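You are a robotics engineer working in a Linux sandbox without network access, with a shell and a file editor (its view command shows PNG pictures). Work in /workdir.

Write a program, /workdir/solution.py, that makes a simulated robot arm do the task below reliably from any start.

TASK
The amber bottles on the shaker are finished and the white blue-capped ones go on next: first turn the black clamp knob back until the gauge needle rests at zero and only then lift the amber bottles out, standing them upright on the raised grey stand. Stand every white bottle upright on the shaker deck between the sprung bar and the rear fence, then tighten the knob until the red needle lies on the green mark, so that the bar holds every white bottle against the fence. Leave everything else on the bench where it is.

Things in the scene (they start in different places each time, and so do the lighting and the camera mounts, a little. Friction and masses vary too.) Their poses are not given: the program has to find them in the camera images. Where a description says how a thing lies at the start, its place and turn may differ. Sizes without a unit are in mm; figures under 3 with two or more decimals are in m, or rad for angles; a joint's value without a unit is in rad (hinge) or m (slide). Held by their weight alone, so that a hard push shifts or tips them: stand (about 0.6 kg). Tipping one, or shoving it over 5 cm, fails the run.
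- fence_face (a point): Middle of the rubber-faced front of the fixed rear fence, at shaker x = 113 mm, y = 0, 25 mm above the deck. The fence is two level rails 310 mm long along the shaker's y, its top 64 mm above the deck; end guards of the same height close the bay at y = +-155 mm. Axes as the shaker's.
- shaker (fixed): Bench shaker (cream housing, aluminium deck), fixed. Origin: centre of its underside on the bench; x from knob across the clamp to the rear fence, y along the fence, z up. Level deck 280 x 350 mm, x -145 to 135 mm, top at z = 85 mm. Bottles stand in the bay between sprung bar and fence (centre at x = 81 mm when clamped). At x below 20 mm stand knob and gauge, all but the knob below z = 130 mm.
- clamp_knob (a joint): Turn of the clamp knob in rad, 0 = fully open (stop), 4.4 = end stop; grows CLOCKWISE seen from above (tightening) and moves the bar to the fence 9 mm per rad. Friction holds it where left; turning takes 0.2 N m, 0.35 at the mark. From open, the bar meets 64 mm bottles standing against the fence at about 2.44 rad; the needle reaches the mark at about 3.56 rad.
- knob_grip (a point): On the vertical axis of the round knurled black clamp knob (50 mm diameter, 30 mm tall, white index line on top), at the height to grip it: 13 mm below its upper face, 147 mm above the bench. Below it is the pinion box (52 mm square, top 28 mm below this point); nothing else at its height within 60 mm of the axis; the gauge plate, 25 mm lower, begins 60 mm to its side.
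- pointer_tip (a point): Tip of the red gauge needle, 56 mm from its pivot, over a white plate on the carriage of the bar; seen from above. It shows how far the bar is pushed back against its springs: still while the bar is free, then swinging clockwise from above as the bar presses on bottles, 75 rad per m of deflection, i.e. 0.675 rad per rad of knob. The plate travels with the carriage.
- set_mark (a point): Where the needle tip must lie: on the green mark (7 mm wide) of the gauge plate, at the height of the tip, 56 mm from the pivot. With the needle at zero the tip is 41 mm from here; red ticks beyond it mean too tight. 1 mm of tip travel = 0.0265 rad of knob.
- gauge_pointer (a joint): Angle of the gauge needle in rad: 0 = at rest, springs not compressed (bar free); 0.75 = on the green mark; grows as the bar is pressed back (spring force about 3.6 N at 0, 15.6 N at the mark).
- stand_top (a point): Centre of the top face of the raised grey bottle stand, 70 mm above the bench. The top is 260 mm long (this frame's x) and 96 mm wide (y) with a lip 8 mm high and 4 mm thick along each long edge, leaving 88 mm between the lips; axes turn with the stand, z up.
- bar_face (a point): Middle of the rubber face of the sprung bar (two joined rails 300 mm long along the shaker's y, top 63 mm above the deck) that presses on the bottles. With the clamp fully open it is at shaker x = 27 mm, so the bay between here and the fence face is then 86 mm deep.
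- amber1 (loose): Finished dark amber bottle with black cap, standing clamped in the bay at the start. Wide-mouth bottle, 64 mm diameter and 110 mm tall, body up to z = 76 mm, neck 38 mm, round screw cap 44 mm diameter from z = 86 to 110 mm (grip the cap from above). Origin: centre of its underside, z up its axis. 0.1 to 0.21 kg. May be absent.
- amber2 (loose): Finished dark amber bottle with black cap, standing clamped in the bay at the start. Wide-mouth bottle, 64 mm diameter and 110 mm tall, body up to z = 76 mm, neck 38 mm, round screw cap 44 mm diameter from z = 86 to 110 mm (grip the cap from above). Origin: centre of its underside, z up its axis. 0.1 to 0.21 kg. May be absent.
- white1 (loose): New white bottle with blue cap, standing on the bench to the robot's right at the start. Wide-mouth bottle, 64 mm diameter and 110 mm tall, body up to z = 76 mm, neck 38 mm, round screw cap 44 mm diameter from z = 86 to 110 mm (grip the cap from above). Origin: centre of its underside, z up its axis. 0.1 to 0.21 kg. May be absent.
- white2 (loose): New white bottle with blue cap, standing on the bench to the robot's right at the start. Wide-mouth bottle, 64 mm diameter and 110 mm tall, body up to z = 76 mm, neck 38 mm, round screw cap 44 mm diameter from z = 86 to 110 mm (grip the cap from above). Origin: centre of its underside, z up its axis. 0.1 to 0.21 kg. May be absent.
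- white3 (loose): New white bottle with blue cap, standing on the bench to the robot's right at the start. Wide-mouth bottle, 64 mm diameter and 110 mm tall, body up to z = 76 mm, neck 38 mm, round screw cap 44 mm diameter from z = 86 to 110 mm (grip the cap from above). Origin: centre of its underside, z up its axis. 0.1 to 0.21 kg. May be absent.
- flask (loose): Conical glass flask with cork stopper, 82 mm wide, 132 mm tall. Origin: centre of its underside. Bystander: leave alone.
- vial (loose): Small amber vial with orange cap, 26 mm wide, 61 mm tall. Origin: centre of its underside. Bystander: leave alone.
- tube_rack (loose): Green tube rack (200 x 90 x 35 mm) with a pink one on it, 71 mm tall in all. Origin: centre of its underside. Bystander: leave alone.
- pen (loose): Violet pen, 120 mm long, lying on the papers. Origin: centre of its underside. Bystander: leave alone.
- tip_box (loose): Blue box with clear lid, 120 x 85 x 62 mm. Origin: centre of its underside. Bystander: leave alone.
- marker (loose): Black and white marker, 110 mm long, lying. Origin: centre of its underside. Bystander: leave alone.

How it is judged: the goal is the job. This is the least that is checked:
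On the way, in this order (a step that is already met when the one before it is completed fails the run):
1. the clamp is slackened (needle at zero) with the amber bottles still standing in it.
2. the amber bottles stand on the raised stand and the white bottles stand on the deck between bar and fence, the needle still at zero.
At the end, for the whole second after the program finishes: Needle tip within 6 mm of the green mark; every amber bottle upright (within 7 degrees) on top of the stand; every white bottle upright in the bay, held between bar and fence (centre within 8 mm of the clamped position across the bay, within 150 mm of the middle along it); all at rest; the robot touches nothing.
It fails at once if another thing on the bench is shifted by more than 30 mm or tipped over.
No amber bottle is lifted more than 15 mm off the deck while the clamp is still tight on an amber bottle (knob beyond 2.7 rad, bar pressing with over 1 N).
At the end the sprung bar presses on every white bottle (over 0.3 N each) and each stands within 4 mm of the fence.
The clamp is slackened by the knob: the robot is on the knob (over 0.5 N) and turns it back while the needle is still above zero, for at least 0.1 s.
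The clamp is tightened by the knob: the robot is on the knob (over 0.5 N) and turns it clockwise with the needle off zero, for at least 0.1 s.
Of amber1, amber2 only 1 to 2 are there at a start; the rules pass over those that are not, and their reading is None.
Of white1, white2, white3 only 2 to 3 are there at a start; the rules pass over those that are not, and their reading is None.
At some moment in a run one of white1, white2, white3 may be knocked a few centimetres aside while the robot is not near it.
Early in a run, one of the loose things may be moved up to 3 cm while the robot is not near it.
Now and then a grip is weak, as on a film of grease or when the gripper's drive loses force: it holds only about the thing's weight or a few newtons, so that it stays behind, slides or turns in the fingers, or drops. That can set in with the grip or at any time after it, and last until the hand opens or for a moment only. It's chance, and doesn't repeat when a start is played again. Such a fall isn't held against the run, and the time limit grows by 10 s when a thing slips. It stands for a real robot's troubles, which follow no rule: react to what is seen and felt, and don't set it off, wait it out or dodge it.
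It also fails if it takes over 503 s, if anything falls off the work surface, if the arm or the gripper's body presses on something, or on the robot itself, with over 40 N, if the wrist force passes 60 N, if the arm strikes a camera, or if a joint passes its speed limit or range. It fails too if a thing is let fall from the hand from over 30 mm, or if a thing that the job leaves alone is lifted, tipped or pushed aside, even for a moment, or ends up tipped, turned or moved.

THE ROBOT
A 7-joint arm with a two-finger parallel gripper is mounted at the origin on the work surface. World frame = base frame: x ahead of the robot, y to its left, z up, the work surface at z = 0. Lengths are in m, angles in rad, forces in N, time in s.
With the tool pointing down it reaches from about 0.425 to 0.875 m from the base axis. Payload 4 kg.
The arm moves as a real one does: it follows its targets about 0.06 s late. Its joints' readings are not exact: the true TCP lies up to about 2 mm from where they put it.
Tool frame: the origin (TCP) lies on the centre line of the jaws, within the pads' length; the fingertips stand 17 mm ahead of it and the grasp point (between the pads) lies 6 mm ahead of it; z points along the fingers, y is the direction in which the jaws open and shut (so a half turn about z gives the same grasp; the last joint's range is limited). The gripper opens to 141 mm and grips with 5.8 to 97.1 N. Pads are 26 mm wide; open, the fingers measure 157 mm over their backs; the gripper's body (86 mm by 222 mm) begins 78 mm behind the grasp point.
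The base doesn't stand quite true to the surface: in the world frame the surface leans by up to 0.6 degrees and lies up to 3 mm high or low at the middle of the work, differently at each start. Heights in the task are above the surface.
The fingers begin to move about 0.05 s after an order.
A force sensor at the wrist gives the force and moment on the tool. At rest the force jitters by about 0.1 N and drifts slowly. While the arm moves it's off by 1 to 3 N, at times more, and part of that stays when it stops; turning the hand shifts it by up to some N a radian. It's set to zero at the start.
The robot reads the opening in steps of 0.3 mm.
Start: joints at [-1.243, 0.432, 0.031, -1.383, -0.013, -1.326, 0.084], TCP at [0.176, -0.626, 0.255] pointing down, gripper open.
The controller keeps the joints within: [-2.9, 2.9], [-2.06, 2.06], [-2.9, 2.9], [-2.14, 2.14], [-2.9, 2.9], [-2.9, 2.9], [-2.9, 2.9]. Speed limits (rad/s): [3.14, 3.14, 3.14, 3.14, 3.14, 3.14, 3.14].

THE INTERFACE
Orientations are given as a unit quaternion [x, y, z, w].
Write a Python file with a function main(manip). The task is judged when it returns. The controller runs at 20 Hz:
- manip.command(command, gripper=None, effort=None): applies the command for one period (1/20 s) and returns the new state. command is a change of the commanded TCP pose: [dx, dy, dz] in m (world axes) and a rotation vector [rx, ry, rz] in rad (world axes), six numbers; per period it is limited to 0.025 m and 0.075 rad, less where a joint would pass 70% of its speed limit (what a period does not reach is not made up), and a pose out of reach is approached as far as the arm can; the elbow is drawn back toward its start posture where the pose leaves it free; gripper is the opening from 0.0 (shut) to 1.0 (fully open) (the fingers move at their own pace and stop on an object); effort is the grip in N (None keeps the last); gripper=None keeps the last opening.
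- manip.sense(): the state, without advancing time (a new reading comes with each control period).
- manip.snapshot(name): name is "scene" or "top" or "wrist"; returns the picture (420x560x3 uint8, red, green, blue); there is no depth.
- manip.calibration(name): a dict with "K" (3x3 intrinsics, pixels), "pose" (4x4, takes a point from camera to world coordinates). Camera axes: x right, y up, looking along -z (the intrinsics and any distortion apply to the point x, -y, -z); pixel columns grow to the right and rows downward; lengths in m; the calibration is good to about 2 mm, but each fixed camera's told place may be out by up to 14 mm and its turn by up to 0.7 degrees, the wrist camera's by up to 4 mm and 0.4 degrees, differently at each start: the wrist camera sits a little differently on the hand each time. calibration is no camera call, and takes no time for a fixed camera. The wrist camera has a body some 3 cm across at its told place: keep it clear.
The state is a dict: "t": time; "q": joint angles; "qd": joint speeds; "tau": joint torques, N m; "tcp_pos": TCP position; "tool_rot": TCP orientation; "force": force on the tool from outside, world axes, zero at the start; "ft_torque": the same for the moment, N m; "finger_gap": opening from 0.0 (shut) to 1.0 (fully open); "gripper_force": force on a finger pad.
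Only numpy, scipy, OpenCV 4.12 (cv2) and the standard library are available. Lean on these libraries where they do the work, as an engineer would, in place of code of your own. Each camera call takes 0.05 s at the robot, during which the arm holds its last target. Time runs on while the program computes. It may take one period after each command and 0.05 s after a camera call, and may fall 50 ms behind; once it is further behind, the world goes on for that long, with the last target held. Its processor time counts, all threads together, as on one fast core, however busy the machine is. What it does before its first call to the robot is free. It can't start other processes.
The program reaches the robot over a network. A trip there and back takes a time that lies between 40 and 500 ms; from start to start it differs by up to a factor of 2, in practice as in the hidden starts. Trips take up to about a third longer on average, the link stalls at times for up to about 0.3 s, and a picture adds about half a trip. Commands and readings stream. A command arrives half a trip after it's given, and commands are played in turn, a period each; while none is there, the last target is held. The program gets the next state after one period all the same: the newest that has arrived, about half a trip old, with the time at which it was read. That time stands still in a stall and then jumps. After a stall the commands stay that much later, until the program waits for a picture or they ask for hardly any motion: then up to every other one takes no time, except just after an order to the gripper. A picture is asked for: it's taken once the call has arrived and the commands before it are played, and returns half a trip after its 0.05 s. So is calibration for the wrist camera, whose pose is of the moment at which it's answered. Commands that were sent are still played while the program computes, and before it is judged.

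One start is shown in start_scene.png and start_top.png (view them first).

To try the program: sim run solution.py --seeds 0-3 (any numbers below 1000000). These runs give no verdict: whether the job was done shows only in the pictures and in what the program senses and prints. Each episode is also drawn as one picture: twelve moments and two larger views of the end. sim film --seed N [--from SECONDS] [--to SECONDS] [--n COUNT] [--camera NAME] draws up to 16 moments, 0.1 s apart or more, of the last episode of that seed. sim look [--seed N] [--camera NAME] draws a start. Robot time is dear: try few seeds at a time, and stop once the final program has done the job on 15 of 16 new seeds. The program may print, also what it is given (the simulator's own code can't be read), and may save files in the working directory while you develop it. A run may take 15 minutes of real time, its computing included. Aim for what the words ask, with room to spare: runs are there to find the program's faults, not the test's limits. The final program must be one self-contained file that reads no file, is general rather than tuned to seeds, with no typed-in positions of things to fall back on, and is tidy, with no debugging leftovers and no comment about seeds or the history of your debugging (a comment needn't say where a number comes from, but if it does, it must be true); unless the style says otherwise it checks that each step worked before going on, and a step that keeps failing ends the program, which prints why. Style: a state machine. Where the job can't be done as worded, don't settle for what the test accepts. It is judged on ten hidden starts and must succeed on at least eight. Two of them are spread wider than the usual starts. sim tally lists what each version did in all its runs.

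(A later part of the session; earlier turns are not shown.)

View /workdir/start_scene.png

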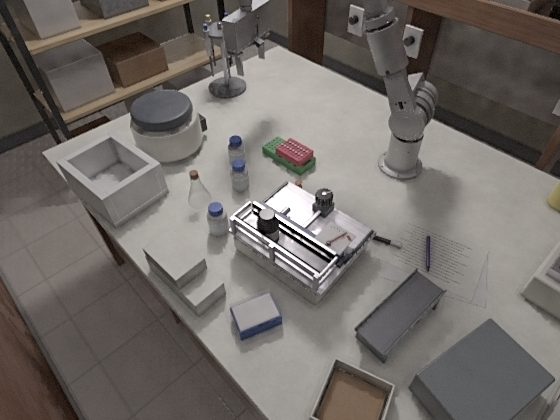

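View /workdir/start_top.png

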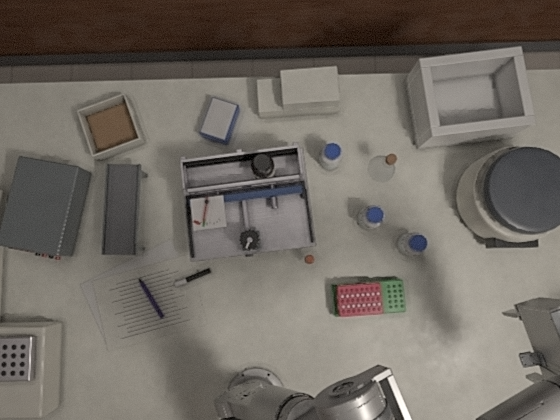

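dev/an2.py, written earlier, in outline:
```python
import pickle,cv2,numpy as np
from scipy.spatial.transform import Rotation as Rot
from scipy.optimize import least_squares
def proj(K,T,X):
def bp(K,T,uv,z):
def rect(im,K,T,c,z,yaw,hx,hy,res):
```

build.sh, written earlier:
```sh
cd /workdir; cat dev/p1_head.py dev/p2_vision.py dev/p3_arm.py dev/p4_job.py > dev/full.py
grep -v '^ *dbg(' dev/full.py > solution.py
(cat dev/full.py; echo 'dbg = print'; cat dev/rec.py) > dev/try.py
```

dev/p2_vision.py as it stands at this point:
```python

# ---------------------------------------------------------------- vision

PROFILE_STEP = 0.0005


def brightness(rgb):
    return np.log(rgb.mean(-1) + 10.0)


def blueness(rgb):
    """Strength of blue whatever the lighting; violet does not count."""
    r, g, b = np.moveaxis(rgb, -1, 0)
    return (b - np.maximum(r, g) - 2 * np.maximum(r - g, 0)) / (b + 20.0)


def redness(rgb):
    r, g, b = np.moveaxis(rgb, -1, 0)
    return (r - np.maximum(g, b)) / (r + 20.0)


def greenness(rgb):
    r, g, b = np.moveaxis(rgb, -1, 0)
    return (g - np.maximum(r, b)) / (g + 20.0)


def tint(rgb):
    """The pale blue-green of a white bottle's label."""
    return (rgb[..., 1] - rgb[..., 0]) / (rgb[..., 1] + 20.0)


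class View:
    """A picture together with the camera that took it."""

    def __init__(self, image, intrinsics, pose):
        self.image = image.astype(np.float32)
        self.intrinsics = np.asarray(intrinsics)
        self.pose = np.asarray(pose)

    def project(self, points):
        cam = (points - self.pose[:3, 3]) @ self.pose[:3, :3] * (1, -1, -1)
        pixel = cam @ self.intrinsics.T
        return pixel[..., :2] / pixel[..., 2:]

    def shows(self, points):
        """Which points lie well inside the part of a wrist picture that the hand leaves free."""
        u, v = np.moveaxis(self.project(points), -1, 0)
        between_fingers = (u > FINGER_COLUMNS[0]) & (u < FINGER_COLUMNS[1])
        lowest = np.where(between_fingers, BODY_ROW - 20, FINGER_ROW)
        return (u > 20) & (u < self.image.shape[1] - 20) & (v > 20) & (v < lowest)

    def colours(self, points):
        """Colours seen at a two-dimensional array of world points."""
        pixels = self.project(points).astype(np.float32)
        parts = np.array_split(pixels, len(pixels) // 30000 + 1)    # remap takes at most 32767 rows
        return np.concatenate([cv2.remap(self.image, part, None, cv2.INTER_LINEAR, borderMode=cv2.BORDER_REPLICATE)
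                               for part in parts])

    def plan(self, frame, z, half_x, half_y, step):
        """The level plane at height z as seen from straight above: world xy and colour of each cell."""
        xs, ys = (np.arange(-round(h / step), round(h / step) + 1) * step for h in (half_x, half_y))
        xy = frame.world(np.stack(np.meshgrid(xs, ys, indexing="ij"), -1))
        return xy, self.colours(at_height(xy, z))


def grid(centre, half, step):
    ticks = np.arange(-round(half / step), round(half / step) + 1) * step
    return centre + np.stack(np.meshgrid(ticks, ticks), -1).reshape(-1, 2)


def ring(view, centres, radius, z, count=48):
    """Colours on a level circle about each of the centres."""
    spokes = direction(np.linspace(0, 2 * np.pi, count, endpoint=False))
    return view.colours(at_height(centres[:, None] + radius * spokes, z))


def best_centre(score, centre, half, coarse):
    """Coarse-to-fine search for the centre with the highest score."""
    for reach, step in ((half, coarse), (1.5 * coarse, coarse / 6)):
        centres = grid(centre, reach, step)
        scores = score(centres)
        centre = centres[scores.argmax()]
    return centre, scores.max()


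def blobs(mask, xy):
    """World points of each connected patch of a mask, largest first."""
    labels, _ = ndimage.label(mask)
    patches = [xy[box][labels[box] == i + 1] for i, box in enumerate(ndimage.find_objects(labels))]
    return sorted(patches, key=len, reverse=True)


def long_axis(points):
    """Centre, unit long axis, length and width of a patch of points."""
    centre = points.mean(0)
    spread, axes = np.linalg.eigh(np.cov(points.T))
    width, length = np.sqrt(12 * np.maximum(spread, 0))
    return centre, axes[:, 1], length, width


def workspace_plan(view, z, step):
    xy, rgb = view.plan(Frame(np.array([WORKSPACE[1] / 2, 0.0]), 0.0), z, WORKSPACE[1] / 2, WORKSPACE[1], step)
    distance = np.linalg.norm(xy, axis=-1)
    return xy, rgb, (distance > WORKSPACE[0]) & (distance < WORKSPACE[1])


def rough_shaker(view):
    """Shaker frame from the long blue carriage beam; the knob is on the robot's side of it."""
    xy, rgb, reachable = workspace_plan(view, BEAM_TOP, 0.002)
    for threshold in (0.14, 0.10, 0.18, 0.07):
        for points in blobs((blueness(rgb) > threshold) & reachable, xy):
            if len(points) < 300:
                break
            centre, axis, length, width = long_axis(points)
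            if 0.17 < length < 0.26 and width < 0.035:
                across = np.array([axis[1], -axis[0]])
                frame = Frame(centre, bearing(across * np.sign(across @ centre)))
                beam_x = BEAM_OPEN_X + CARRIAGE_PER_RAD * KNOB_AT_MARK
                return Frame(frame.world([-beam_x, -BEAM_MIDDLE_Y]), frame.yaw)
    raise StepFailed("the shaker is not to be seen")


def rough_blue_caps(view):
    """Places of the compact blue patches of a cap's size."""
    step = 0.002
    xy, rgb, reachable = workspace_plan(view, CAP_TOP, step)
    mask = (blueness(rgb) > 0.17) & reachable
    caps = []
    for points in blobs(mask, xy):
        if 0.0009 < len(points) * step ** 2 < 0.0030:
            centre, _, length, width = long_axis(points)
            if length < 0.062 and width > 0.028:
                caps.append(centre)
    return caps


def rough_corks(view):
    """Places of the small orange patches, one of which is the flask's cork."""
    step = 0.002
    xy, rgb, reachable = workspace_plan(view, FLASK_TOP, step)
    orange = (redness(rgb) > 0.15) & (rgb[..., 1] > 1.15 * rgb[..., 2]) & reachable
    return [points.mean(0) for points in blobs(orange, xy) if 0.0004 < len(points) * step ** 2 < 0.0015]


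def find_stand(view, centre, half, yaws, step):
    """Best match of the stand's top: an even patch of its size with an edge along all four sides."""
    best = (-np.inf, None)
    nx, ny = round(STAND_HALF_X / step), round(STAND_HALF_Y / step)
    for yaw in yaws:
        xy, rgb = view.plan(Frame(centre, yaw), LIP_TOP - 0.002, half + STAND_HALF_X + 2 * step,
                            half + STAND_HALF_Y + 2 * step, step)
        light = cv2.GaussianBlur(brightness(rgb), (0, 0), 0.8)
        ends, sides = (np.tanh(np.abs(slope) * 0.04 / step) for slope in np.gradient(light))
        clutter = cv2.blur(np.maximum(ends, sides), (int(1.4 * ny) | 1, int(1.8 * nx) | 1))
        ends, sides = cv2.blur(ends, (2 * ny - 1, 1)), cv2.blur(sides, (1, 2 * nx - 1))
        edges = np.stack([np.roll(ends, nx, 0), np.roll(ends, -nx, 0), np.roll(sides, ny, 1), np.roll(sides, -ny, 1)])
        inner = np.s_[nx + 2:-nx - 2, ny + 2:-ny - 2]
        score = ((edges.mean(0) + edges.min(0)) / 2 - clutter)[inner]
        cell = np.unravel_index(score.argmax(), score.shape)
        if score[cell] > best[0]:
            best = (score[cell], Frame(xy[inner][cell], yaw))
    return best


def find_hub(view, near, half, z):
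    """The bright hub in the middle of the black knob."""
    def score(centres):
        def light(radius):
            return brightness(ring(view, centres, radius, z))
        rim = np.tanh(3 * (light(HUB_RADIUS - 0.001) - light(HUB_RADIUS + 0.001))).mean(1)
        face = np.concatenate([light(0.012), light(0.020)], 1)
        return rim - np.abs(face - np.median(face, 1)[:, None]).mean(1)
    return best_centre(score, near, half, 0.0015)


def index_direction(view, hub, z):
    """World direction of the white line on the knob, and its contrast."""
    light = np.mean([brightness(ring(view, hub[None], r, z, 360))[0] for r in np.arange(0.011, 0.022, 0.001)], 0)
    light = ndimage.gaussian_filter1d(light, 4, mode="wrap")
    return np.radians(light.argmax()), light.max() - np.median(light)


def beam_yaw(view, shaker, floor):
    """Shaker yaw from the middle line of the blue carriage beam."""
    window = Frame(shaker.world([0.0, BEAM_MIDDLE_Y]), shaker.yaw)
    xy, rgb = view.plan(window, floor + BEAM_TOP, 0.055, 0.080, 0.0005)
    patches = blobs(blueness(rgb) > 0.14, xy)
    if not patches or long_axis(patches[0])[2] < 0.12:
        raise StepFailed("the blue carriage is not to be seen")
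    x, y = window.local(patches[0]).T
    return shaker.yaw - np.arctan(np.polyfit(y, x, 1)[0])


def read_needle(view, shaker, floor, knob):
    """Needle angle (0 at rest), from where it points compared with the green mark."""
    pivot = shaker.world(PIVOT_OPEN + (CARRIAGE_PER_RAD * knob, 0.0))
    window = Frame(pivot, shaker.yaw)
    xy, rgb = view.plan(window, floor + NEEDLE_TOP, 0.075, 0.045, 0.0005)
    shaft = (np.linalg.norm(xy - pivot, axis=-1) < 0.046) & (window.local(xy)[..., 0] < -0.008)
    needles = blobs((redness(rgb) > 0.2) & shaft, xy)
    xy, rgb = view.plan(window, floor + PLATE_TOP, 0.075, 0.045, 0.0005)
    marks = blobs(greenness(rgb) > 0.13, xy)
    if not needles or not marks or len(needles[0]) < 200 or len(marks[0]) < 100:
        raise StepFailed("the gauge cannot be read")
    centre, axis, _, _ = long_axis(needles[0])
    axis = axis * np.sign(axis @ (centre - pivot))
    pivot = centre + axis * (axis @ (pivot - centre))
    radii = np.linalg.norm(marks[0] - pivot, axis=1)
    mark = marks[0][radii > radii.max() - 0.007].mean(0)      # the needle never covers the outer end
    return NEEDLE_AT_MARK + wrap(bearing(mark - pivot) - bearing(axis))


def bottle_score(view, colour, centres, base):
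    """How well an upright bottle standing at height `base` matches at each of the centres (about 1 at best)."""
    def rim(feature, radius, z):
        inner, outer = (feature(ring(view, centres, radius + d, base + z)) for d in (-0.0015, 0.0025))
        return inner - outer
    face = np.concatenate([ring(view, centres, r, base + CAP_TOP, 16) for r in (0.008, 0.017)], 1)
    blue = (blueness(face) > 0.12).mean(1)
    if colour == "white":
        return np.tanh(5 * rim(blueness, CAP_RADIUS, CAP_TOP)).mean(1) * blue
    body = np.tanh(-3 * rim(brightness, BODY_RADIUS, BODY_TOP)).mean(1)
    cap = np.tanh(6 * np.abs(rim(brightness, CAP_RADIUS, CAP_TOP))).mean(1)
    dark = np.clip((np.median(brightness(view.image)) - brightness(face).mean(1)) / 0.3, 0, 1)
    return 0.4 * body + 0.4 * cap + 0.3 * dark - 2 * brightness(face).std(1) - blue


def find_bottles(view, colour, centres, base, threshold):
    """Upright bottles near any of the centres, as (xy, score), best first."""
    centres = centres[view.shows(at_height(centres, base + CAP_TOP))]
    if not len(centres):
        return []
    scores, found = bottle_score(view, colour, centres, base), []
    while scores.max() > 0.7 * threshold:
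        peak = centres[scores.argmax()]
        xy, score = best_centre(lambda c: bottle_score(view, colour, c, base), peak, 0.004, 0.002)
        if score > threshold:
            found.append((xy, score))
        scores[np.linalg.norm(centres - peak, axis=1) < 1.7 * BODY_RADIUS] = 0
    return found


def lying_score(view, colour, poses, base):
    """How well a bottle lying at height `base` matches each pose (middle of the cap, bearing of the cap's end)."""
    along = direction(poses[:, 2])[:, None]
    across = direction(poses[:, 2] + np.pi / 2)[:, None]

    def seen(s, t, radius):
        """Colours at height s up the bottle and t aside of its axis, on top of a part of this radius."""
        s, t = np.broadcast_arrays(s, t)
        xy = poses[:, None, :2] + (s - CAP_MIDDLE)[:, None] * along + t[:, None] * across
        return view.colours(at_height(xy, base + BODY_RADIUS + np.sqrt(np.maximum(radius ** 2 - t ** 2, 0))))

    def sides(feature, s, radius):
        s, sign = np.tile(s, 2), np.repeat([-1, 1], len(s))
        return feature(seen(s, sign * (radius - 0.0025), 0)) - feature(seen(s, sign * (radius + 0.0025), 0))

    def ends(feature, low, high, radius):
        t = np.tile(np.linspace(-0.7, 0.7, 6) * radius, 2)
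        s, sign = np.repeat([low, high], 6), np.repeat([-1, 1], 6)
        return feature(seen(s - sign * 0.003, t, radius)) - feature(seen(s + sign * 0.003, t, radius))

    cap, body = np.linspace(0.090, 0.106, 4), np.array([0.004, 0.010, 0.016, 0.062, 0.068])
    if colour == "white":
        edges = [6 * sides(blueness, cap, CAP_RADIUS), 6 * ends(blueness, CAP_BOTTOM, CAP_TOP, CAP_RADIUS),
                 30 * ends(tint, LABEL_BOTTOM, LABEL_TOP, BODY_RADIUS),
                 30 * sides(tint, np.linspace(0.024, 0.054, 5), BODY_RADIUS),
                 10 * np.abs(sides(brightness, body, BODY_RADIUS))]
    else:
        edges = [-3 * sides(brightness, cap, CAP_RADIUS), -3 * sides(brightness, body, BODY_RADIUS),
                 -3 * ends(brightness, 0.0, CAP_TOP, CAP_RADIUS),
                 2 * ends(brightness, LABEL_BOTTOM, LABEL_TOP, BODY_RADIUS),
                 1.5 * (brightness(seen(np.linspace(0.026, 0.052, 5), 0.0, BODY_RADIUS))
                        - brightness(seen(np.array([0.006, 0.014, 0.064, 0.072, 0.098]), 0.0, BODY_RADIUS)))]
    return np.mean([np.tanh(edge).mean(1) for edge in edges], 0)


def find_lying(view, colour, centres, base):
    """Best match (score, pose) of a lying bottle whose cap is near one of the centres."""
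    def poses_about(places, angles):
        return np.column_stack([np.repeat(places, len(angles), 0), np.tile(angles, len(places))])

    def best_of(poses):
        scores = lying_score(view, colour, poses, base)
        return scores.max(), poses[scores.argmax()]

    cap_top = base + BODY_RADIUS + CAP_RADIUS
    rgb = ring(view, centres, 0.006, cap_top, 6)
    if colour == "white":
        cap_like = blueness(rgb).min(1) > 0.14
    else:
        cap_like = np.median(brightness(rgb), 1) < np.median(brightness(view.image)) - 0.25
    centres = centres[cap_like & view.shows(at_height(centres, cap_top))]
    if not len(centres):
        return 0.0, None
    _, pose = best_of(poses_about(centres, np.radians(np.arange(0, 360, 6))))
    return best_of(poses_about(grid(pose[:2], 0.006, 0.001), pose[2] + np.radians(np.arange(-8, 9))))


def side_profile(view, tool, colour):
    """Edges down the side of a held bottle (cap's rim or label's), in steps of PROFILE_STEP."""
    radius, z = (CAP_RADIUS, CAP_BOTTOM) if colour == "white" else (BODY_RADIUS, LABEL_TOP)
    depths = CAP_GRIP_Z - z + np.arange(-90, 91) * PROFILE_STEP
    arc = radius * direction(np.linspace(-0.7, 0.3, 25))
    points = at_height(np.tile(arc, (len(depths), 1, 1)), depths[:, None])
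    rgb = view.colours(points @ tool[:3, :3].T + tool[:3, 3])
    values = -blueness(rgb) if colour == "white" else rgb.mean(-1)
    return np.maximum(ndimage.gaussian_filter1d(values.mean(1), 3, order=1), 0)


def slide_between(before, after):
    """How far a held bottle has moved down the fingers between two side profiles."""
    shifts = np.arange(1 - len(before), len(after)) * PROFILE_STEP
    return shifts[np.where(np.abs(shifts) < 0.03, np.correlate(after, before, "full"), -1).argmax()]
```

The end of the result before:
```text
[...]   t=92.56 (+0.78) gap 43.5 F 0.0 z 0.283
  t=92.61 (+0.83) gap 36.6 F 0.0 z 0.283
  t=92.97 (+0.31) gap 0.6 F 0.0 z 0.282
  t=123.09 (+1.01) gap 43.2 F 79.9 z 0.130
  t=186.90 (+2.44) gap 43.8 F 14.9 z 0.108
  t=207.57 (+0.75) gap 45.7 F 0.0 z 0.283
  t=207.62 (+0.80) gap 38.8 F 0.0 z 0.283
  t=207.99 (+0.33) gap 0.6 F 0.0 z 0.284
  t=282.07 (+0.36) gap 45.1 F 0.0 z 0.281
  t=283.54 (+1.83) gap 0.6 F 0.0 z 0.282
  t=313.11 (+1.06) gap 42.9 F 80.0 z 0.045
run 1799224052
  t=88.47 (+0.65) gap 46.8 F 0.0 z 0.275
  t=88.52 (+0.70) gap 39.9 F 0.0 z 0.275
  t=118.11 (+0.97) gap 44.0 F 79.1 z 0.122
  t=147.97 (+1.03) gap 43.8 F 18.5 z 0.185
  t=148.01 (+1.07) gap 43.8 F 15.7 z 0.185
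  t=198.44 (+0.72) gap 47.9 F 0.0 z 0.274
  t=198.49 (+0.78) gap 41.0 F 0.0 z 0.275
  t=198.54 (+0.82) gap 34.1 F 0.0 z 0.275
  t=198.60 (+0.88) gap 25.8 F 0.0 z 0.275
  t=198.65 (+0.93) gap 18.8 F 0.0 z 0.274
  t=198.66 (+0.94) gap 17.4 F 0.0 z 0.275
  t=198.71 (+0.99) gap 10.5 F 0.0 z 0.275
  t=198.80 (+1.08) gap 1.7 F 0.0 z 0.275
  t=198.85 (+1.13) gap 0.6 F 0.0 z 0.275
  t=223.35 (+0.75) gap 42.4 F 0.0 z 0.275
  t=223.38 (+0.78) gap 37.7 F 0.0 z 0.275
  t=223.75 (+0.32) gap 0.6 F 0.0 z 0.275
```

```bash
cd /workdir; for s in $(seq 28 63); do f=$(sim look --seed $s --camera top | awk '{print $2}'); mv $f dev/looks/top_$s.png; done; cd dev; cat > t4.py <<'E'
from full import *
from an2 import D
c=D['top']['c']
for s in range(64):
    im=cv2.imread(f'looks/top_{s}.png');v=View(im[:,:,::-1],c['K'],c['pose'])
    sh=rough_shaker(v);caps=rough_blue_caps(v)
    ys=np.radians(np.arange(-45,46,3))
    sc,st=find_stand(v,np.array([.45,0.]),.62,ys,.004)
    im2=im.copy();pts=v.project(at_height(st.world(np.array([[-1,-1],[-1,1],[1,1],[1,-1]])*[.145,.06]),.07)).astype(np.int32)
    m=np.zeros(im.shape[:2],np.uint8);cv2.fillPoly(m,[pts],1);im2[m>0]=np.median(im,(0,1))+np.random.randn(int(m.sum()),1)*12
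    sc2,st2=find_stand(View(im2[:,:,::-1],c['K'],c['pose']),np.array([.45,0.]),.62,ys,.004)
    bl=[round(float(np.median(blueness(ring(v,p[None],.008,.11)))),2) for p in caps]
    bb=np.median(blueness(v.colours(at_height(sh.world(np.c_[np.full(20,.011),np.linspace(-.13,.04,20)])[None],.12))))
    xy,rgb,re=workspace_plan(v,FLASK_TOP,.002)
    ck=[(len(p)*4,round(float(redness(ring(v,p.mean(0)[None],.003,.132)).mean()),2)) for p in blobs((redness(rgb)>.1)&(rgb[...,1]>1.08*rgb[...,2])&re,xy) if 50<len(p)<500]
    print(s,'knob r %.2f yaw %.2f'%(np.linalg.norm(sh.world([-.11,0])),sh.yaw),'beam %.2f'%bb,bl,'stand %.2f next %.2f'%(sc,sc2),np.round(sh.local(st.origin),2),np.round(st2.origin,2),ck,len(rough_corks(v)))
E
python3 t4.py
```

```text
0 knob r 0.43 yaw 0.11 beam 0.19 [0.32, 0.29, 0.3] stand 0.68 next 0.24 [0.03 0.35] [0.85 0.08] [(968, 0.33), (664, 0.18), (548, 0.29)] 1
1 knob r 0.43 yaw 0.10 beam 0.22 [0.29, 0.27] stand 0.53 next 0.30 [-0.03  0.33] [0.77 0.24] [(688, 0.19), (576, 0.28), (356, 0.28), (344, 0.15), (296, 0.22)] 0
2 knob r 0.45 yaw -0.14 beam 0.22 [0.34, 0.34, 0.33] stand 0.60 next 0.43 [-0.06  0.35] [0.54 0.51] [(728, 0.19), (564, 0.29), (520, 0.34), (248, 0.2)] 2
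3 knob r 0.46 yaw -0.02 beam 0.22 [0.31, 0.27, 0.3] stand 0.65 next 0.29 [-0.04  0.35] [0.59 0.56] [(924, 0.34), (664, 0.19), (608, 0.28)] 1
4 knob r 0.48 yaw -0.13 beam 0.20 [0.29, 0.28, 0.26] stand 0.60 next 0.22 [-0.09  0.32] [0.51 0.14] [(972, 0.36), (640, 0.18), (536, 0.3)] 0
5 knob r 0.48 yaw 0.06 beam 0.24 [0.34, 0.34, 0.31] stand 0.59 next 0.30 [-0.04  0.37] [0.48 0.12] [(664, 0.17), (548, 0.3), (388, 0.31), (336, 0.17)] 1
6 knob r 0.44 yaw -0.09 beam 0.17 [0.23, 0.22] stand 0.38 next 0.31 [-0.06  0.31] [0.8  0.22] [(536, 0.14), (512, 0.24), (296, 0.19), (288, 0.19)] 0
7 knob r 0.43 yaw -0.11 beam 0.19 [0.35, 0.34] stand 0.41 next 0.30 [-0.09  0.33] [0.57 0.56] [(844, 0.16), (796, 0.39), (696, 0.28)] 3
8 knob r 0.44 yaw 0.02 beam 0.20 [0.29, 0.28, 0.28] stand 0.44 next 0.38 [0.01 0.33] [0.81 0.24] [(608, 0.16), (564, 0.19), (548, 0.27), (544, 0.18), (344, 0.25), (288, 0.2)] 1
9 knob r 0.42 yaw 0.07 beam 0.21 [0.29, 0.3] stand 0.71 next 0.27 [-0.03  0.36] [0.53 0.58] [(1080, 0.37), (772, 0.19), (612, 0.3), (568, 0.13), (372, 0.09)] 2
10 knob r 0.47 yaw -0.09 beam 0.21 [0.3, 0.27, 0.25] stand 0.54 next 0.32 [-0.07  0.34] [0.83 0.25] [(852, 0.3), (684, 0.17), (576, 0.27)] 0
11 knob r 0.49 yaw -0.13 beam 0.20 [0.32, 0.32] stand 0.69 next 0.24 [-0.09  0.34] [-0.07  0.  ] [(976, 0.34), (628, 0.18), (572, 0.29), (368, 0.14)] 0
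12 knob r 0.48 yaw -0.11 beam 0.19 [0.27, 0.31, 0.25] stand 0.42 next 0.26 [-0.07  0.31] [0.59 0.16] [(760, 0.19), (548, 0.28), (344, 0.25), (284, 0.22)] 2
13 knob r 0.48 yaw -0.07 beam 0.19 [0.27, 0.28, 0.28] stand 0.50 next 0.26 [-0.11  0.34] [0.5  0.12] [(592, 0.16), (500, 0.25), (292, 0.21), (252, 0.22)] 0
14 knob r 0.47 yaw -0.17 beam 0.19 [0.31, 0.31, 0.32] stand 0.43 next 0.27 [-0.1   0.36] [0.82 0.06] [(900, 0.17), (532, 0.3), (372, 0.23), (284, 0.23)] 0
15 knob r 0.47 yaw -0.14 beam 0.14 [0.23, 0.21] stand 0.40 next 0.27 [-0.08  0.31] [ 0.78 -0.47] [(656, 0.15), (440, 0.26), (256, 0.19), (232, 0.17)] 0
16 knob r 0.44 yaw -0.03 beam 0.23 [0.31, 0.29] stand 0.51 next 0.30 [-0.05  0.32] [ 0.42 -0.22] [(620, 0.17), (592, 0.29), (308, 0.22)] 0
17 knob r 0.46 yaw -0.07 beam 0.18 [0.27, 0.27, 0.26] stand 0.53 next 0.29 [-0.09  0.35] [0.49 0.15] [(648, 0.17), (444, 0.27), (220, 0.16), (212, 0.15)] 0
18 knob r 0.51 yaw 0.01 beam 0.20 [0.35, 0.34, 0.35] stand 0.38 next 0.24 [-0.05  0.32] [0.81 0.13] [(680, 0.18), (584, 0.29), (368, 0.26), (304, 0.23)] 2
19 knob r 0.47 yaw -0.13 beam 0.18 [0.26, 0.27, 0.25] stand 0.63 next 0.27 [-0.09  0.33] [ 0.52 -0.59] [(716, 0.16), (448, 0.27), (320, 0.2), (260, 0.19)] 0
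20 knob r 0.46 yaw -0.02 beam 0.22 [0.25, 0.22] stand 0.50 next 0.23 [-0.04  0.34] [0.48 0.13] [(656, 0.18), (508, 0.24)] 0
21 knob r 0.44 yaw -0.08 beam 0.16 [0.28, 0.28, 0.26] stand 0.31 next 0.30 [-0.09  0.35] [ 0.8  -0.46] [(676, 0.17), (624, 0.28), (476, 0.32), (468, 0.24)] 1
22 knob r 0.47 yaw 0.03 beam 0.19 [0.33, 0.34] stand 0.44 next 0.29 [-0.02  0.38] [0.55 0.58] [(748, 0.17), (584, 0.28), (488, 0.36), (276, 0.23)] 1
23 knob r 0.45 yaw -0.11 beam 0.19 [0.32, 0.28] stand 0.28 next 0.27 [-0.05  0.34] [0.58 0.58] [(608, 0.15), (600, 0.3), (492, 0.32), (352, 0.3)] 1
24 knob r 0.48 yaw -0.03 beam 0.21 [0.32, 0.27] stand 0.42 next 0.28 [-0.03  0.36] [-0.07  0.01] [(728, 0.17), (624, 0.29), (488, 0.34), (340, 0.25)] 1
25 knob r 0.50 yaw -0.02 beam 0.16 [0.25, 0.25, 0.21] stand 0.35 next 0.24 [-0.07  0.34] [0.55 0.57] [(720, 0.16), (536, 0.28), (280, 0.18), (244, 0.18)] 0
26 knob r 0.49 yaw 0.00 beam 0.20 [0.26, 0.24, 0.24] stand 0.45 next 0.20 [-0.01  0.35] [-0.06  0.01] [(652, 0.16), (476, 0.24), (300, 0.21), (248, 0.2)] 0
27 knob r 0.49 yaw 0.02 beam 0.18 [0.34, 0.35] stand 0.50 next 0.26 [-0.02  0.36] [0.58 0.56] [(672, 0.16), (572, 0.3), (296, 0.2), (268, 0.21)] 0
28 knob r 0.48 yaw -0.10 beam 0.18 [0.3, 0.26] stand 0.33 next 0.24 [-0.05  0.33] [0.54 0.56] [(572, 0.14), (552, 0.29), (544, 0.38), (320, 0.22)] 1
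29 knob r 0.44 yaw -0.06 beam 0.20 [0.32, 0.31, 0.32] stand 0.55 next 0.27 [-0.06  0.33] [0.54 0.57] [(800, 0.18), (584, 0.29), (496, 0.27), (376, 0.26)] 2
30 knob r 0.45 yaw 0.03 beam 0.18 [0.28, 0.27] stand 0.29 next 0.23 [-0.01  0.36] [0.52 0.6 ] [(692, 0.17), (524, 0.28), (456, 0.33), (312, 0.21)] 1
31 knob r 0.44 yaw -0.16 beam 0.21 [0.34, 0.34] stand 0.63 next 0.20 [-0.07  0.35] [ 0.48 -0.06] [(644, 0.17), (592, 0.3), (464, 0.34), (296, 0.22)] 0
32 knob r 0.44 yaw -0.04 beam 0.20 [0.32, 0.33, 0.32] stand 0.56 next 0.27 [-0.04  0.36] [0.56 0.6 ] [(668, 0.16), (628, 0.28), (360, 0.23), (316, 0.21)] 1
33 knob r 0.49 yaw -0.10 beam 0.21 [0.3, 0.27] stand 0.45 next 0.20 [-0.06  0.34] [ 0.81 -0.51] [(972, 0.33), (672, 0.17), (568, 0.29)] 1
34 knob r 0.46 yaw -0.01 beam 0.15 [0.27, 0.27] stand 0.38 next 0.20 [-0.01  0.33] [0.55 0.54] [(600, 0.16), (556, 0.26), (304, 0.23), (232, 0.19)] 0
35 knob r 0.41 yaw 0.10 beam 0.15 [0.27, 0.26, 0.26] stand 0.37 next 0.25 [-0.03  0.34] [0.78 0.04] [(592, 0.16), (488, 0.25), (296, 0.18), (252, 0.16)] 0
36 knob r 0.50 yaw -0.07 beam 0.17 [0.29, 0.29, 0.29] stand 0.34 next 0.21 [-0.03  0.35] [ 0.54 -0.56] [(636, 0.15), (504, 0.25), (264, 0.18), (220, 0.19)] 0
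37 knob r 0.44 yaw 0.05 beam 0.20 [0.33, 0.31] stand 0.66 next 0.29 [-0.05  0.34] [ 0.81 -0.49] [(936, 0.33), (692, 0.18), (592, 0.28)] 1
38 knob r 0.47 yaw -0.01 beam 0.20 [0.26, 0.24] stand 0.24 next 0.23 [0.17 0.29] [0.58 0.56] [(876, 0.23), (640, 0.15), (556, 0.26), (352, 0.14)] 1
39 knob r 0.44 yaw -0.06 beam 0.18 [0.23, 0.29] stand 0.49 next 0.26 [-0.06  0.35] [0.55 0.59] [(908, 0.23), (776, 0.18), (600, 0.31)] 1
40 knob r 0.46 yaw -0.05 beam 0.19 [0.27, 0.24, 0.24] stand 0.53 next 0.25 [-0.03  0.31] [0.48 0.12] [(872, 0.32), (744, 0.19), (588, 0.26)] 1
Traceback (most recent call last):
  File "/workdir/dev/t4.py", line 6, in <module>
    sh=rough_shaker(v);caps=rough_blue_caps(v)
  File "/workdir/dev/full.py", line 221, in rough_shaker
    raise StepFailed("the shaker is not to be seen")
full.StepFailed: the shaker is not to be seen
```

```bash
cd /workdir/dev; python3 - <<'E'
import cv2,numpy as np
from full import *
ims=[]
for s in (38,41,23,21):
    im=cv2.imread(f'looks/top_{s}.png')[70:320,30:400]
    b=np.clip(blueness(im[:,:,::-1].astype(np.float32))*900,0,255).astype(np.uint8)
    ims.append(np.hstack([cv2.resize(im,None,fx=2,fy=2,interpolation=cv2.INTER_CUBIC),cv2.resize(cv2.merge([b]*3),None,fx=2,fy=2)[:,240:]]))
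cv2.imwrite('m0.png',np.vstack([np.hstack(ims[:2]),np.hstack(ims[2:])]))
E
```

View /workdir/dev/m0.png

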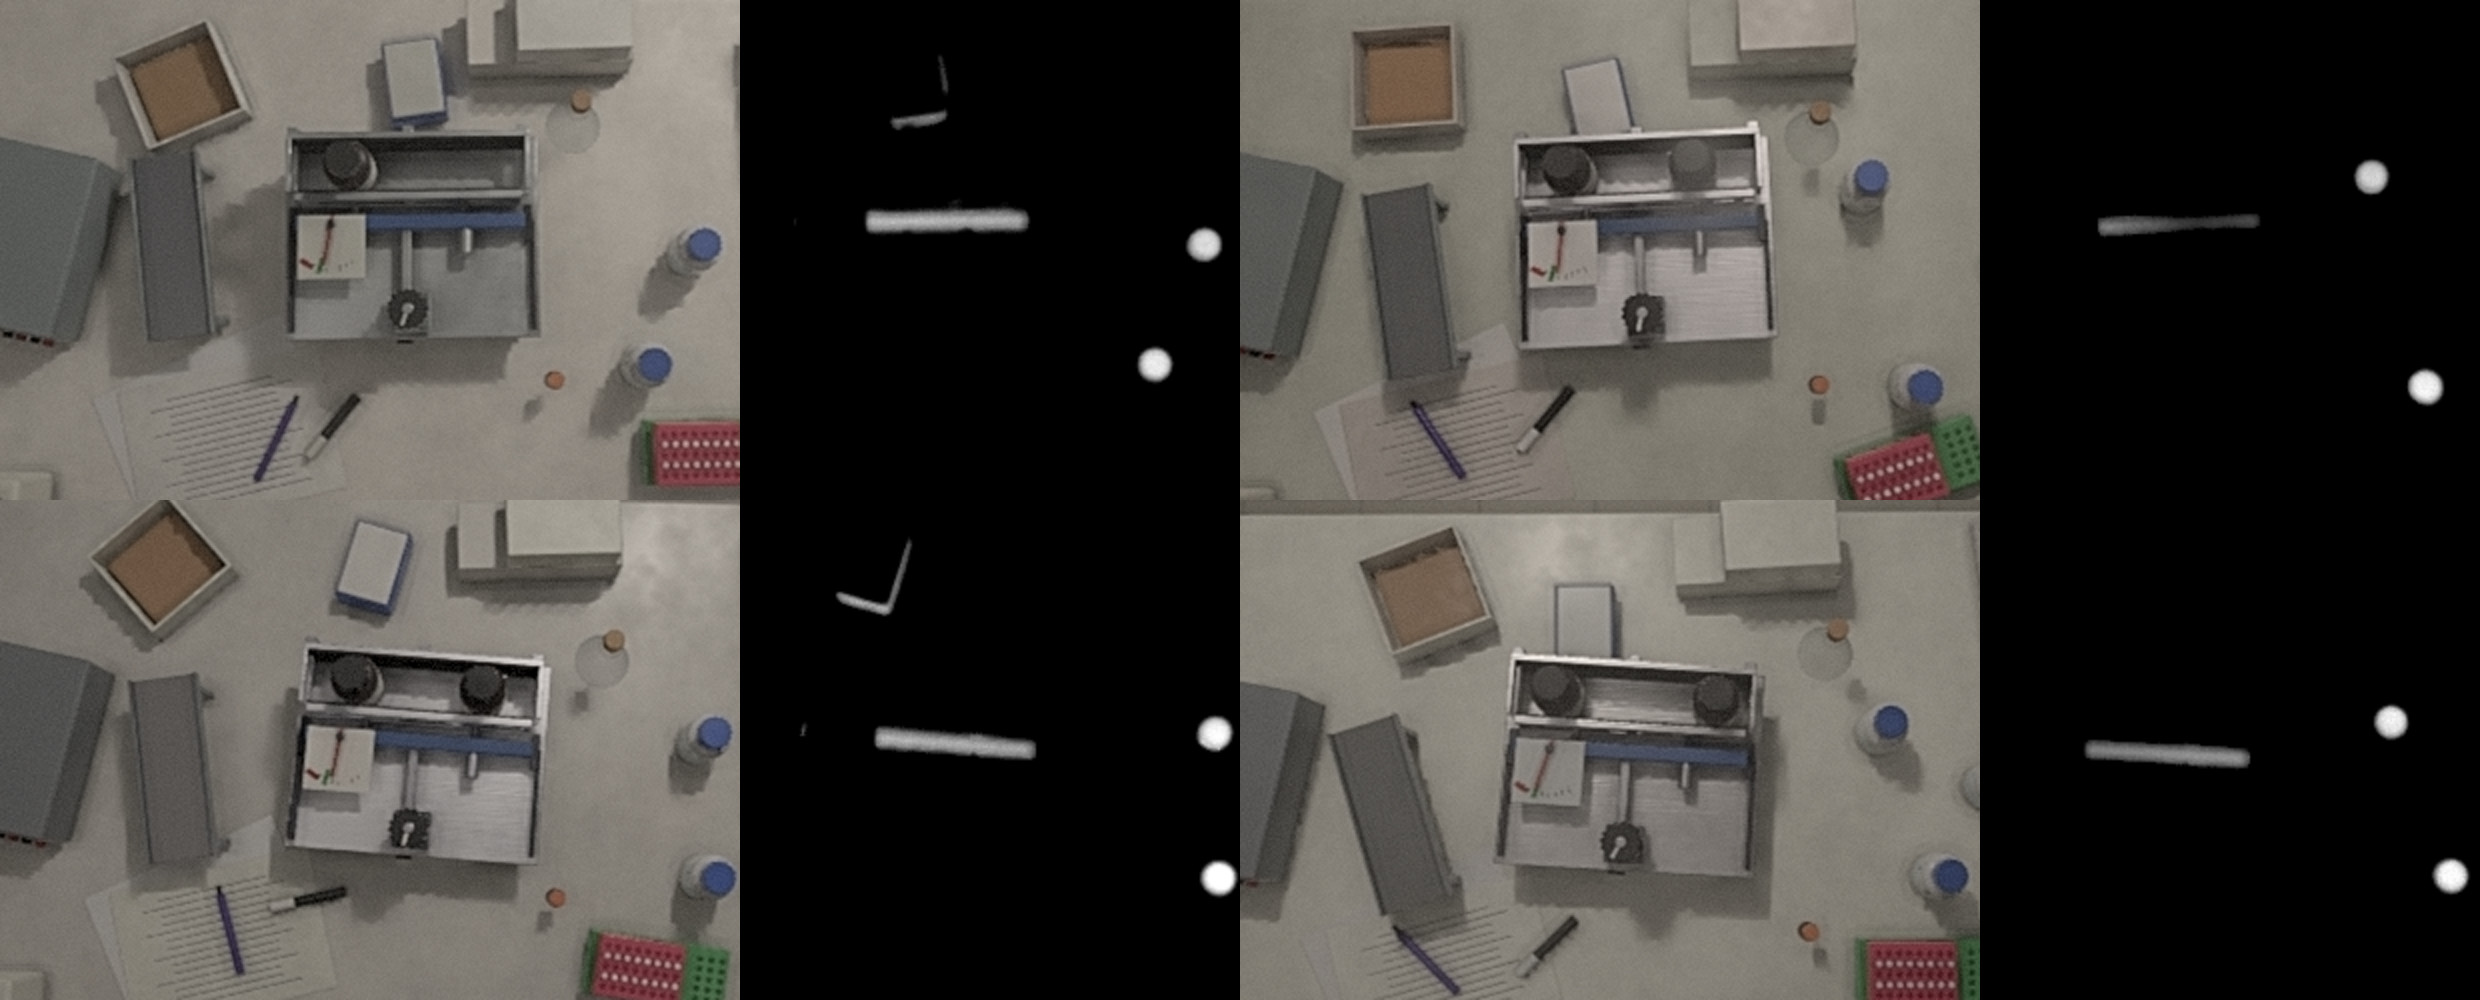

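```bash
cd /workdir; python3 - <<'E'
def rep(s,a,b):
    assert s.count(a)==1,(s.count(a),a); return s.replace(a,b)
v=open('dev/p2_vision.py').read()
v=rep(v,'''    """A picture together with the camera that took it."""
''','''    """A white-balanced picture together with the camera that took it."""
''')
v=rep(v,'''        self.image = image.astype(np.float32)
''','''        sparse = image[::4, ::4].reshape(-1, 3) + 1.0
        cast = np.median(sparse / sparse.mean(1, keepdims=True), 0)
        self.image = (image / cast).astype(np.float32)
''')
v=rep(v,"for threshold in (0.14, 0.10, 0.18, 0.07):","for threshold in (0.17, 0.14, 0.11, 0.09, 0.07, 0.05):")
v=rep(v,"            if len(points) < 300:","            if len(points) < 200:")
i0=v.index("def find_stand(");i1=v.index("def find_hub(")
v=v[:i0]+'''def find_stands(view, centre, half, yaws, step):
    """Matches (score, frame) of the stand's top, an even patch of its size with an edge along
    all four sides; best first, one to a place."""
    nx, ny = round(STAND_HALF_X / step), round(STAND_HALF_Y / step)
    inner = np.s_[nx + 2:-nx - 2, ny + 2:-ny - 2]
    matches = []
    for yaw in yaws:
        xy, rgb = view.plan(Frame(centre, yaw), LIP_TOP - 0.002, half + STAND_HALF_X + 2 * step,
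                            half + STAND_HALF_Y + 2 * step, step)
        light = cv2.GaussianBlur(brightness(rgb), (0, 0), 0.8)
        along, across = np.gradient(light)
        # Averaging along an edge first keeps the picture's noise out of the score.
        ends, sides = (np.tanh(np.abs(cv2.blur(slope, size)) * G)
                       for slope, size in ((along, (7, 1)), (across, (1, 7))))
        clutter = cv2.blur(np.maximum(ends, sides), (int(1.3 * ny) | 1, int(1.7 * nx) | 1))
        ends, sides = cv2.blur(ends, (2 * ny - 1, 1)), cv2.blur(sides, (1, 2 * nx - 1))
        edges = np.stack([np.roll(ends, nx, 0), np.roll(ends, -nx, 0), np.roll(sides, ny, 1), np.roll(sides, -ny, 1)])
        score = ((edges.mean(0) + edges.min(0)) / 2 - clutter)[inner]
        peaks = (score == ndimage.maximum_filter(score, 2 * ny)) & (score > 0.15)
        matches += [(value, Frame(place, yaw)) for value, place in zip(score[peaks], xy[inner][peaks])]
    distinct = []
    for score, frame in sorted(matches, key=lambda match: -match[0]):
        if all(np.linalg.norm(frame.origin - other.origin) > 0.06 for _, other in distinct):
            distinct.append((score, frame))
    return distinct


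'''+v[i1:]
i0=v.index("def beam_yaw(");i1=v.index("def read_needle(")
v=v[:i0]+'''def rail_yaw(view, shaker, floor):
    """Shaker yaw: the turn at which carriage, bar and fence line up best with the frame's y."""
    def sharpness(yaw):
        _, rgb = view.plan(Frame(shaker.world([0.055, 0.0]), yaw), floor + FENCE_TOP, 0.075, 0.14, 0.001)
        return np.square(np.diff(brightness(rgb).mean(1))).sum()
    yaw = shaker.yaw
    for reach in np.radians([8.0, 0.6]):
        yaw = max(yaw + np.linspace(-reach, reach, 33), key=sharpness)
    return yaw


def strongest_patch(feature, xy, window):
    """Points of the largest patch within the window where a colour stands out from the rest."""
    feature = cv2.GaussianBlur(feature, (0, 0), 1.0)
    usual, peak = np.median(feature[window]), feature[window].max()
    patches = blobs((feature > usual + 0.45 * (peak - usual)) & window, xy)
    dbg('   patch', usual, peak, len(patches[0]))
    if peak - usual < 0.08 or len(patches[0]) < 100:
        raise StepFailed("the gauge cannot be read")
    return patches[0]


'''+v[i1:]
i0=v.index("    pivot = shaker.world(PIVOT_OPEN");i1=v.index("def bottle_score(")
v=v[:i0]+'''    plate = Frame(shaker.world(PIVOT_OPEN + (CARRIAGE_PER_RAD * knob, 0.0)), shaker.yaw)

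    def patch(feature, z, reach):
        xy, rgb = view.plan(plate, floor + z, 0.075, 0.045, 0.0005)
        window = (np.linalg.norm(xy - plate.origin, axis=-1) < reach) & (plate.local(xy)[..., 0] < -0.008)
        return strongest_patch(feature(rgb), xy, window)

    centre, axis, _, _ = long_axis(patch(redness, NEEDLE_TOP, NEEDLE_LENGTH - 0.010))
    axis = axis * np.sign(axis @ (centre - plate.origin))
    pivot = centre + axis * (axis @ (plate.origin - centre))
    mark = patch(greenness, PLATE_TOP, NEEDLE_LENGTH + 0.020)
    radii = np.linalg.norm(mark - pivot, axis=1)
    outer_end = mark[radii > radii.max() - 0.007].mean(0)      # the needle never covers this
    return NEEDLE_AT_MARK + wrap(bearing(outer_end - pivot) - bearing(axis))


'''+v[i1:]
v=rep(v,"    orange = (redness(rgb) > 0.15) & (rgb[..., 1] > 1.15 * rgb[..., 2]) & reachable\n    return [points.mean(0) for points in blobs(orange, xy) if 0.0004 < len(points) * step ** 2 < 0.0015]","    orange = (redness(rgb) > 0.09) & (rgb[..., 1] > 1.03 * rgb[..., 2]) & reachable\n    return [points.mean(0) for points in blobs(orange, xy)\n            if 0.0003 < len(points) * step ** 2 < 0.0015 and long_axis(points)[2] < 0.045]")
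open('dev/p2_vision.py','w').write(v)
E
sh dev/build.sh; cd dev; cat > t4.py <<'E'
import full,sys
from full import *
from an2 import D
c=D['top']['c']
for G in (10,16,25):
  full.G=G;mg=[]
  for s in range(64):
    im=cv2.imread(f'looks/top_{s}.png');v=View(im[:,:,::-1],c['K'],c['pose'])
    sh=rough_shaker(v);caps=rough_blue_caps(v)
    M=find_stands(v,np.array([.45,0.]),.62,np.radians(np.arange(-45,46,3)),.004)
    M=[m for m in M if np.abs(sh.local(m[1].origin)).max()>.2 and .3<np.linalg.norm(m[1].origin)<.85]
    ok=[np.abs(sh.local(f.origin)-[-.045,.34]).max()<.085 for _,f in M]
    t=max([m[0] for m,o in zip(M,ok) if o]+[0]);f=max([m[0] for m,o in zip(M,ok) if not o]+[0]);mg.append((t-f,t,s))
    if G==10:
        bl=[round(float(np.median(blueness(ring(v,p[None],.008,.11)))),2) for p in caps]
        bb=np.min(blueness(v.colours(at_height(sh.world(np.c_[np.full(20,.011),np.linspace(-.13,.04,20)])[None],.12))))
        print(s,'r %.2f yaw %.2f'%(np.linalg.norm(sh.world([-.11,0])),sh.yaw),'beam %.2f'%bb,bl,len(rough_corks(v)),end=' | ' if s%2==0 else '\n')
  print(G,np.round(sorted(mg)[:6],2).tolist())
E
python3 t4.py
```

```text
0 r 0.43 yaw 0.11 beam 0.23 [0.33, 0.35, 0.36] 2 | 1 r 0.43 yaw 0.10 beam 0.24 [0.32, 0.3] 2
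2 r 0.45 yaw -0.14 beam 0.24 [0.36, 0.36, 0.35] 2 | 3 r 0.46 yaw -0.02 beam 0.24 [0.34, 0.31, 0.34] 2
4 r 0.48 yaw -0.14 beam 0.21 [0.31, 0.31, 0.29] 2 | 5 r 0.48 yaw 0.06 beam 0.26 [0.36, 0.37, 0.34] 2
6 r 0.44 yaw -0.09 beam 0.19 [0.26, 0.24] 2 | 7 r 0.43 yaw -0.11 beam 0.21 [0.37, 0.36] 2
8 r 0.44 yaw 0.01 beam 0.23 [0.33, 0.32, 0.32] 2 | 9 r 0.42 yaw 0.07 beam 0.26 [0.34, 0.33] 2
10 r 0.47 yaw -0.09 beam 0.23 [0.33, 0.3, 0.28] 2 | 11 r 0.49 yaw -0.12 beam 0.23 [0.36, 0.36] 2
12 r 0.48 yaw -0.11 beam 0.21 [0.3, 0.33, 0.28] 2 | 13 r 0.48 yaw -0.07 beam 0.20 [0.29, 0.3, 0.3] 2
14 r 0.47 yaw -0.17 beam 0.20 [0.33, 0.33, 0.34] 2 | 15 r 0.47 yaw -0.14 beam 0.16 [0.23, 0.26] 2
16 r 0.44 yaw -0.03 beam 0.25 [0.34, 0.32] 2 | 17 r 0.46 yaw -0.07 beam 0.19 [0.29, 0.29, 0.28] 2
18 r 0.51 yaw 0.00 beam 0.23 [0.39, 0.38, 0.39] 2 | 19 r 0.47 yaw -0.12 beam 0.19 [0.28, 0.29, 0.27] 2
20 r 0.46 yaw -0.02 beam 0.24 [0.29, 0.26] 2 | 21 r 0.44 yaw -0.08 beam 0.19 [0.32, 0.32, 0.3] 2
22 r 0.47 yaw 0.03 beam 0.20 [0.35, 0.36] 2 | 23 r 0.45 yaw -0.10 beam 0.21 [0.32, 0.35] 2
24 r 0.48 yaw -0.03 beam 0.22 [0.34, 0.3] 2 | 25 r 0.50 yaw -0.02 beam 0.18 [0.27, 0.27, 0.23] 2
26 r 0.49 yaw 0.00 beam 0.21 [0.29, 0.27, 0.26] 2 | 27 r 0.49 yaw 0.02 beam 0.20 [0.37, 0.37] 2
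28 r 0.48 yaw -0.10 beam 0.21 [0.3, 0.34] 2 | 29 r 0.44 yaw -0.06 beam 0.21 [0.35, 0.34, 0.35] 2
30 r 0.45 yaw 0.03 beam 0.19 [0.3, 0.29] 2 | 31 r 0.44 yaw -0.16 beam 0.24 [0.37, 0.37] 2
32 r 0.44 yaw -0.04 beam 0.22 [0.34, 0.35, 0.34] 2 | 33 r 0.49 yaw -0.10 beam 0.25 [0.35, 0.32] 2
34 r 0.46 yaw -0.00 beam 0.17 [0.3, 0.3] 2 | 35 r 0.41 yaw 0.10 beam 0.16 [0.29, 0.29, 0.28] 2
36 r 0.50 yaw -0.06 beam 0.18 [0.31, 0.3, 0.3] 2 | 37 r 0.44 yaw 0.05 beam 0.23 [0.37, 0.35] 2
38 r 0.47 yaw -0.01 beam 0.23 [0.28, 0.29] 2 | 39 r 0.44 yaw -0.06 beam 0.21 [0.27, 0.32, 0.21] 2
40 r 0.46 yaw -0.05 beam 0.22 [0.28, 0.3, 0.27] 2 | 41 r 0.47 yaw 0.02 beam 0.12 [0.32, 0.32, 0.28] 2
42 r 0.46 yaw -0.00 beam 0.16 [0.33, 0.32, 0.31] 2 | 43 r 0.49 yaw 0.05 beam 0.25 [0.32, 0.31, 0.33] 2
44 r 0.48 yaw 0.12 beam 0.24 [0.34, 0.34, 0.34] 2 | 45 r 0.49 yaw 0.05 beam 0.23 [0.32, 0.32] 1
46 r 0.45 yaw 0.02 beam 0.25 [0.29, 0.35, 0.28] 2 | 47 r 0.48 yaw -0.08 beam 0.20 [0.35, 0.34] 2
48 r 0.51 yaw 0.01 beam 0.23 [0.35, 0.35, 0.35] 2 | 49 r 0.43 yaw 0.03 beam 0.19 [0.31, 0.32] 2
50 r 0.47 yaw 0.09 beam 0.22 [0.29, 0.32] 2 | 51 r 0.48 yaw -0.06 beam 0.23 [0.36, 0.34, 0.33] 2
52 r 0.42 yaw 0.09 beam 0.21 [0.32, 0.29, 0.31] 2 | 53 r 0.51 yaw 0.10 beam 0.21 [0.3, 0.33, 0.25] 2
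54 r 0.45 yaw 0.01 beam 0.22 [0.26, 0.26, 0.25] 2 | 55 r 0.49 yaw -0.10 beam 0.24 [0.32, 0.32, 0.3] 2
56 r 0.46 yaw 0.06 beam 0.25 [0.3, 0.3] 2 | 57 r 0.44 yaw -0.05 beam 0.23 [0.3, 0.28] 2
58 r 0.42 yaw -0.11 beam 0.17 [0.27, 0.28, 0.27] 2 | 59 r 0.43 yaw -0.07 beam 0.17 [0.35, 0.35] 2
60 r 0.47 yaw 0.08 beam 0.16 [0.28, 0.3] 2 | 61 r 0.46 yaw 0.03 beam 0.20 [0.36, 0.36] 2
62 r 0.43 yaw -0.06 beam 0.23 [0.33, 0.32] 2 | 63 r 0.50 yaw -0.11 beam 0.19 [0.31, 0.3, 0.31] 2
10 [[-0.04, 0.21, 38.0], [-0.0, 0.31, 21.0], [0.02, 0.3, 23.0], [0.03, 0.28, 30.0], [0.06, 0.39, 6.0], [0.07, 0.39, 42.0]]
16 [[-0.03, 0.28, 38.0], [0.05, 0.37, 21.0], [0.06, 0.36, 30.0], [0.08, 0.47, 18.0], [0.08, 0.39, 23.0], [0.12, 0.42, 41.0]]
25 [[0.01, 0.35, 38.0], [0.05, 0.51, 18.0], [0.07, 0.42, 21.0], [0.07, 0.41, 30.0], [0.14, 0.65, 8.0], [0.14, 0.47, 23.0]]
```

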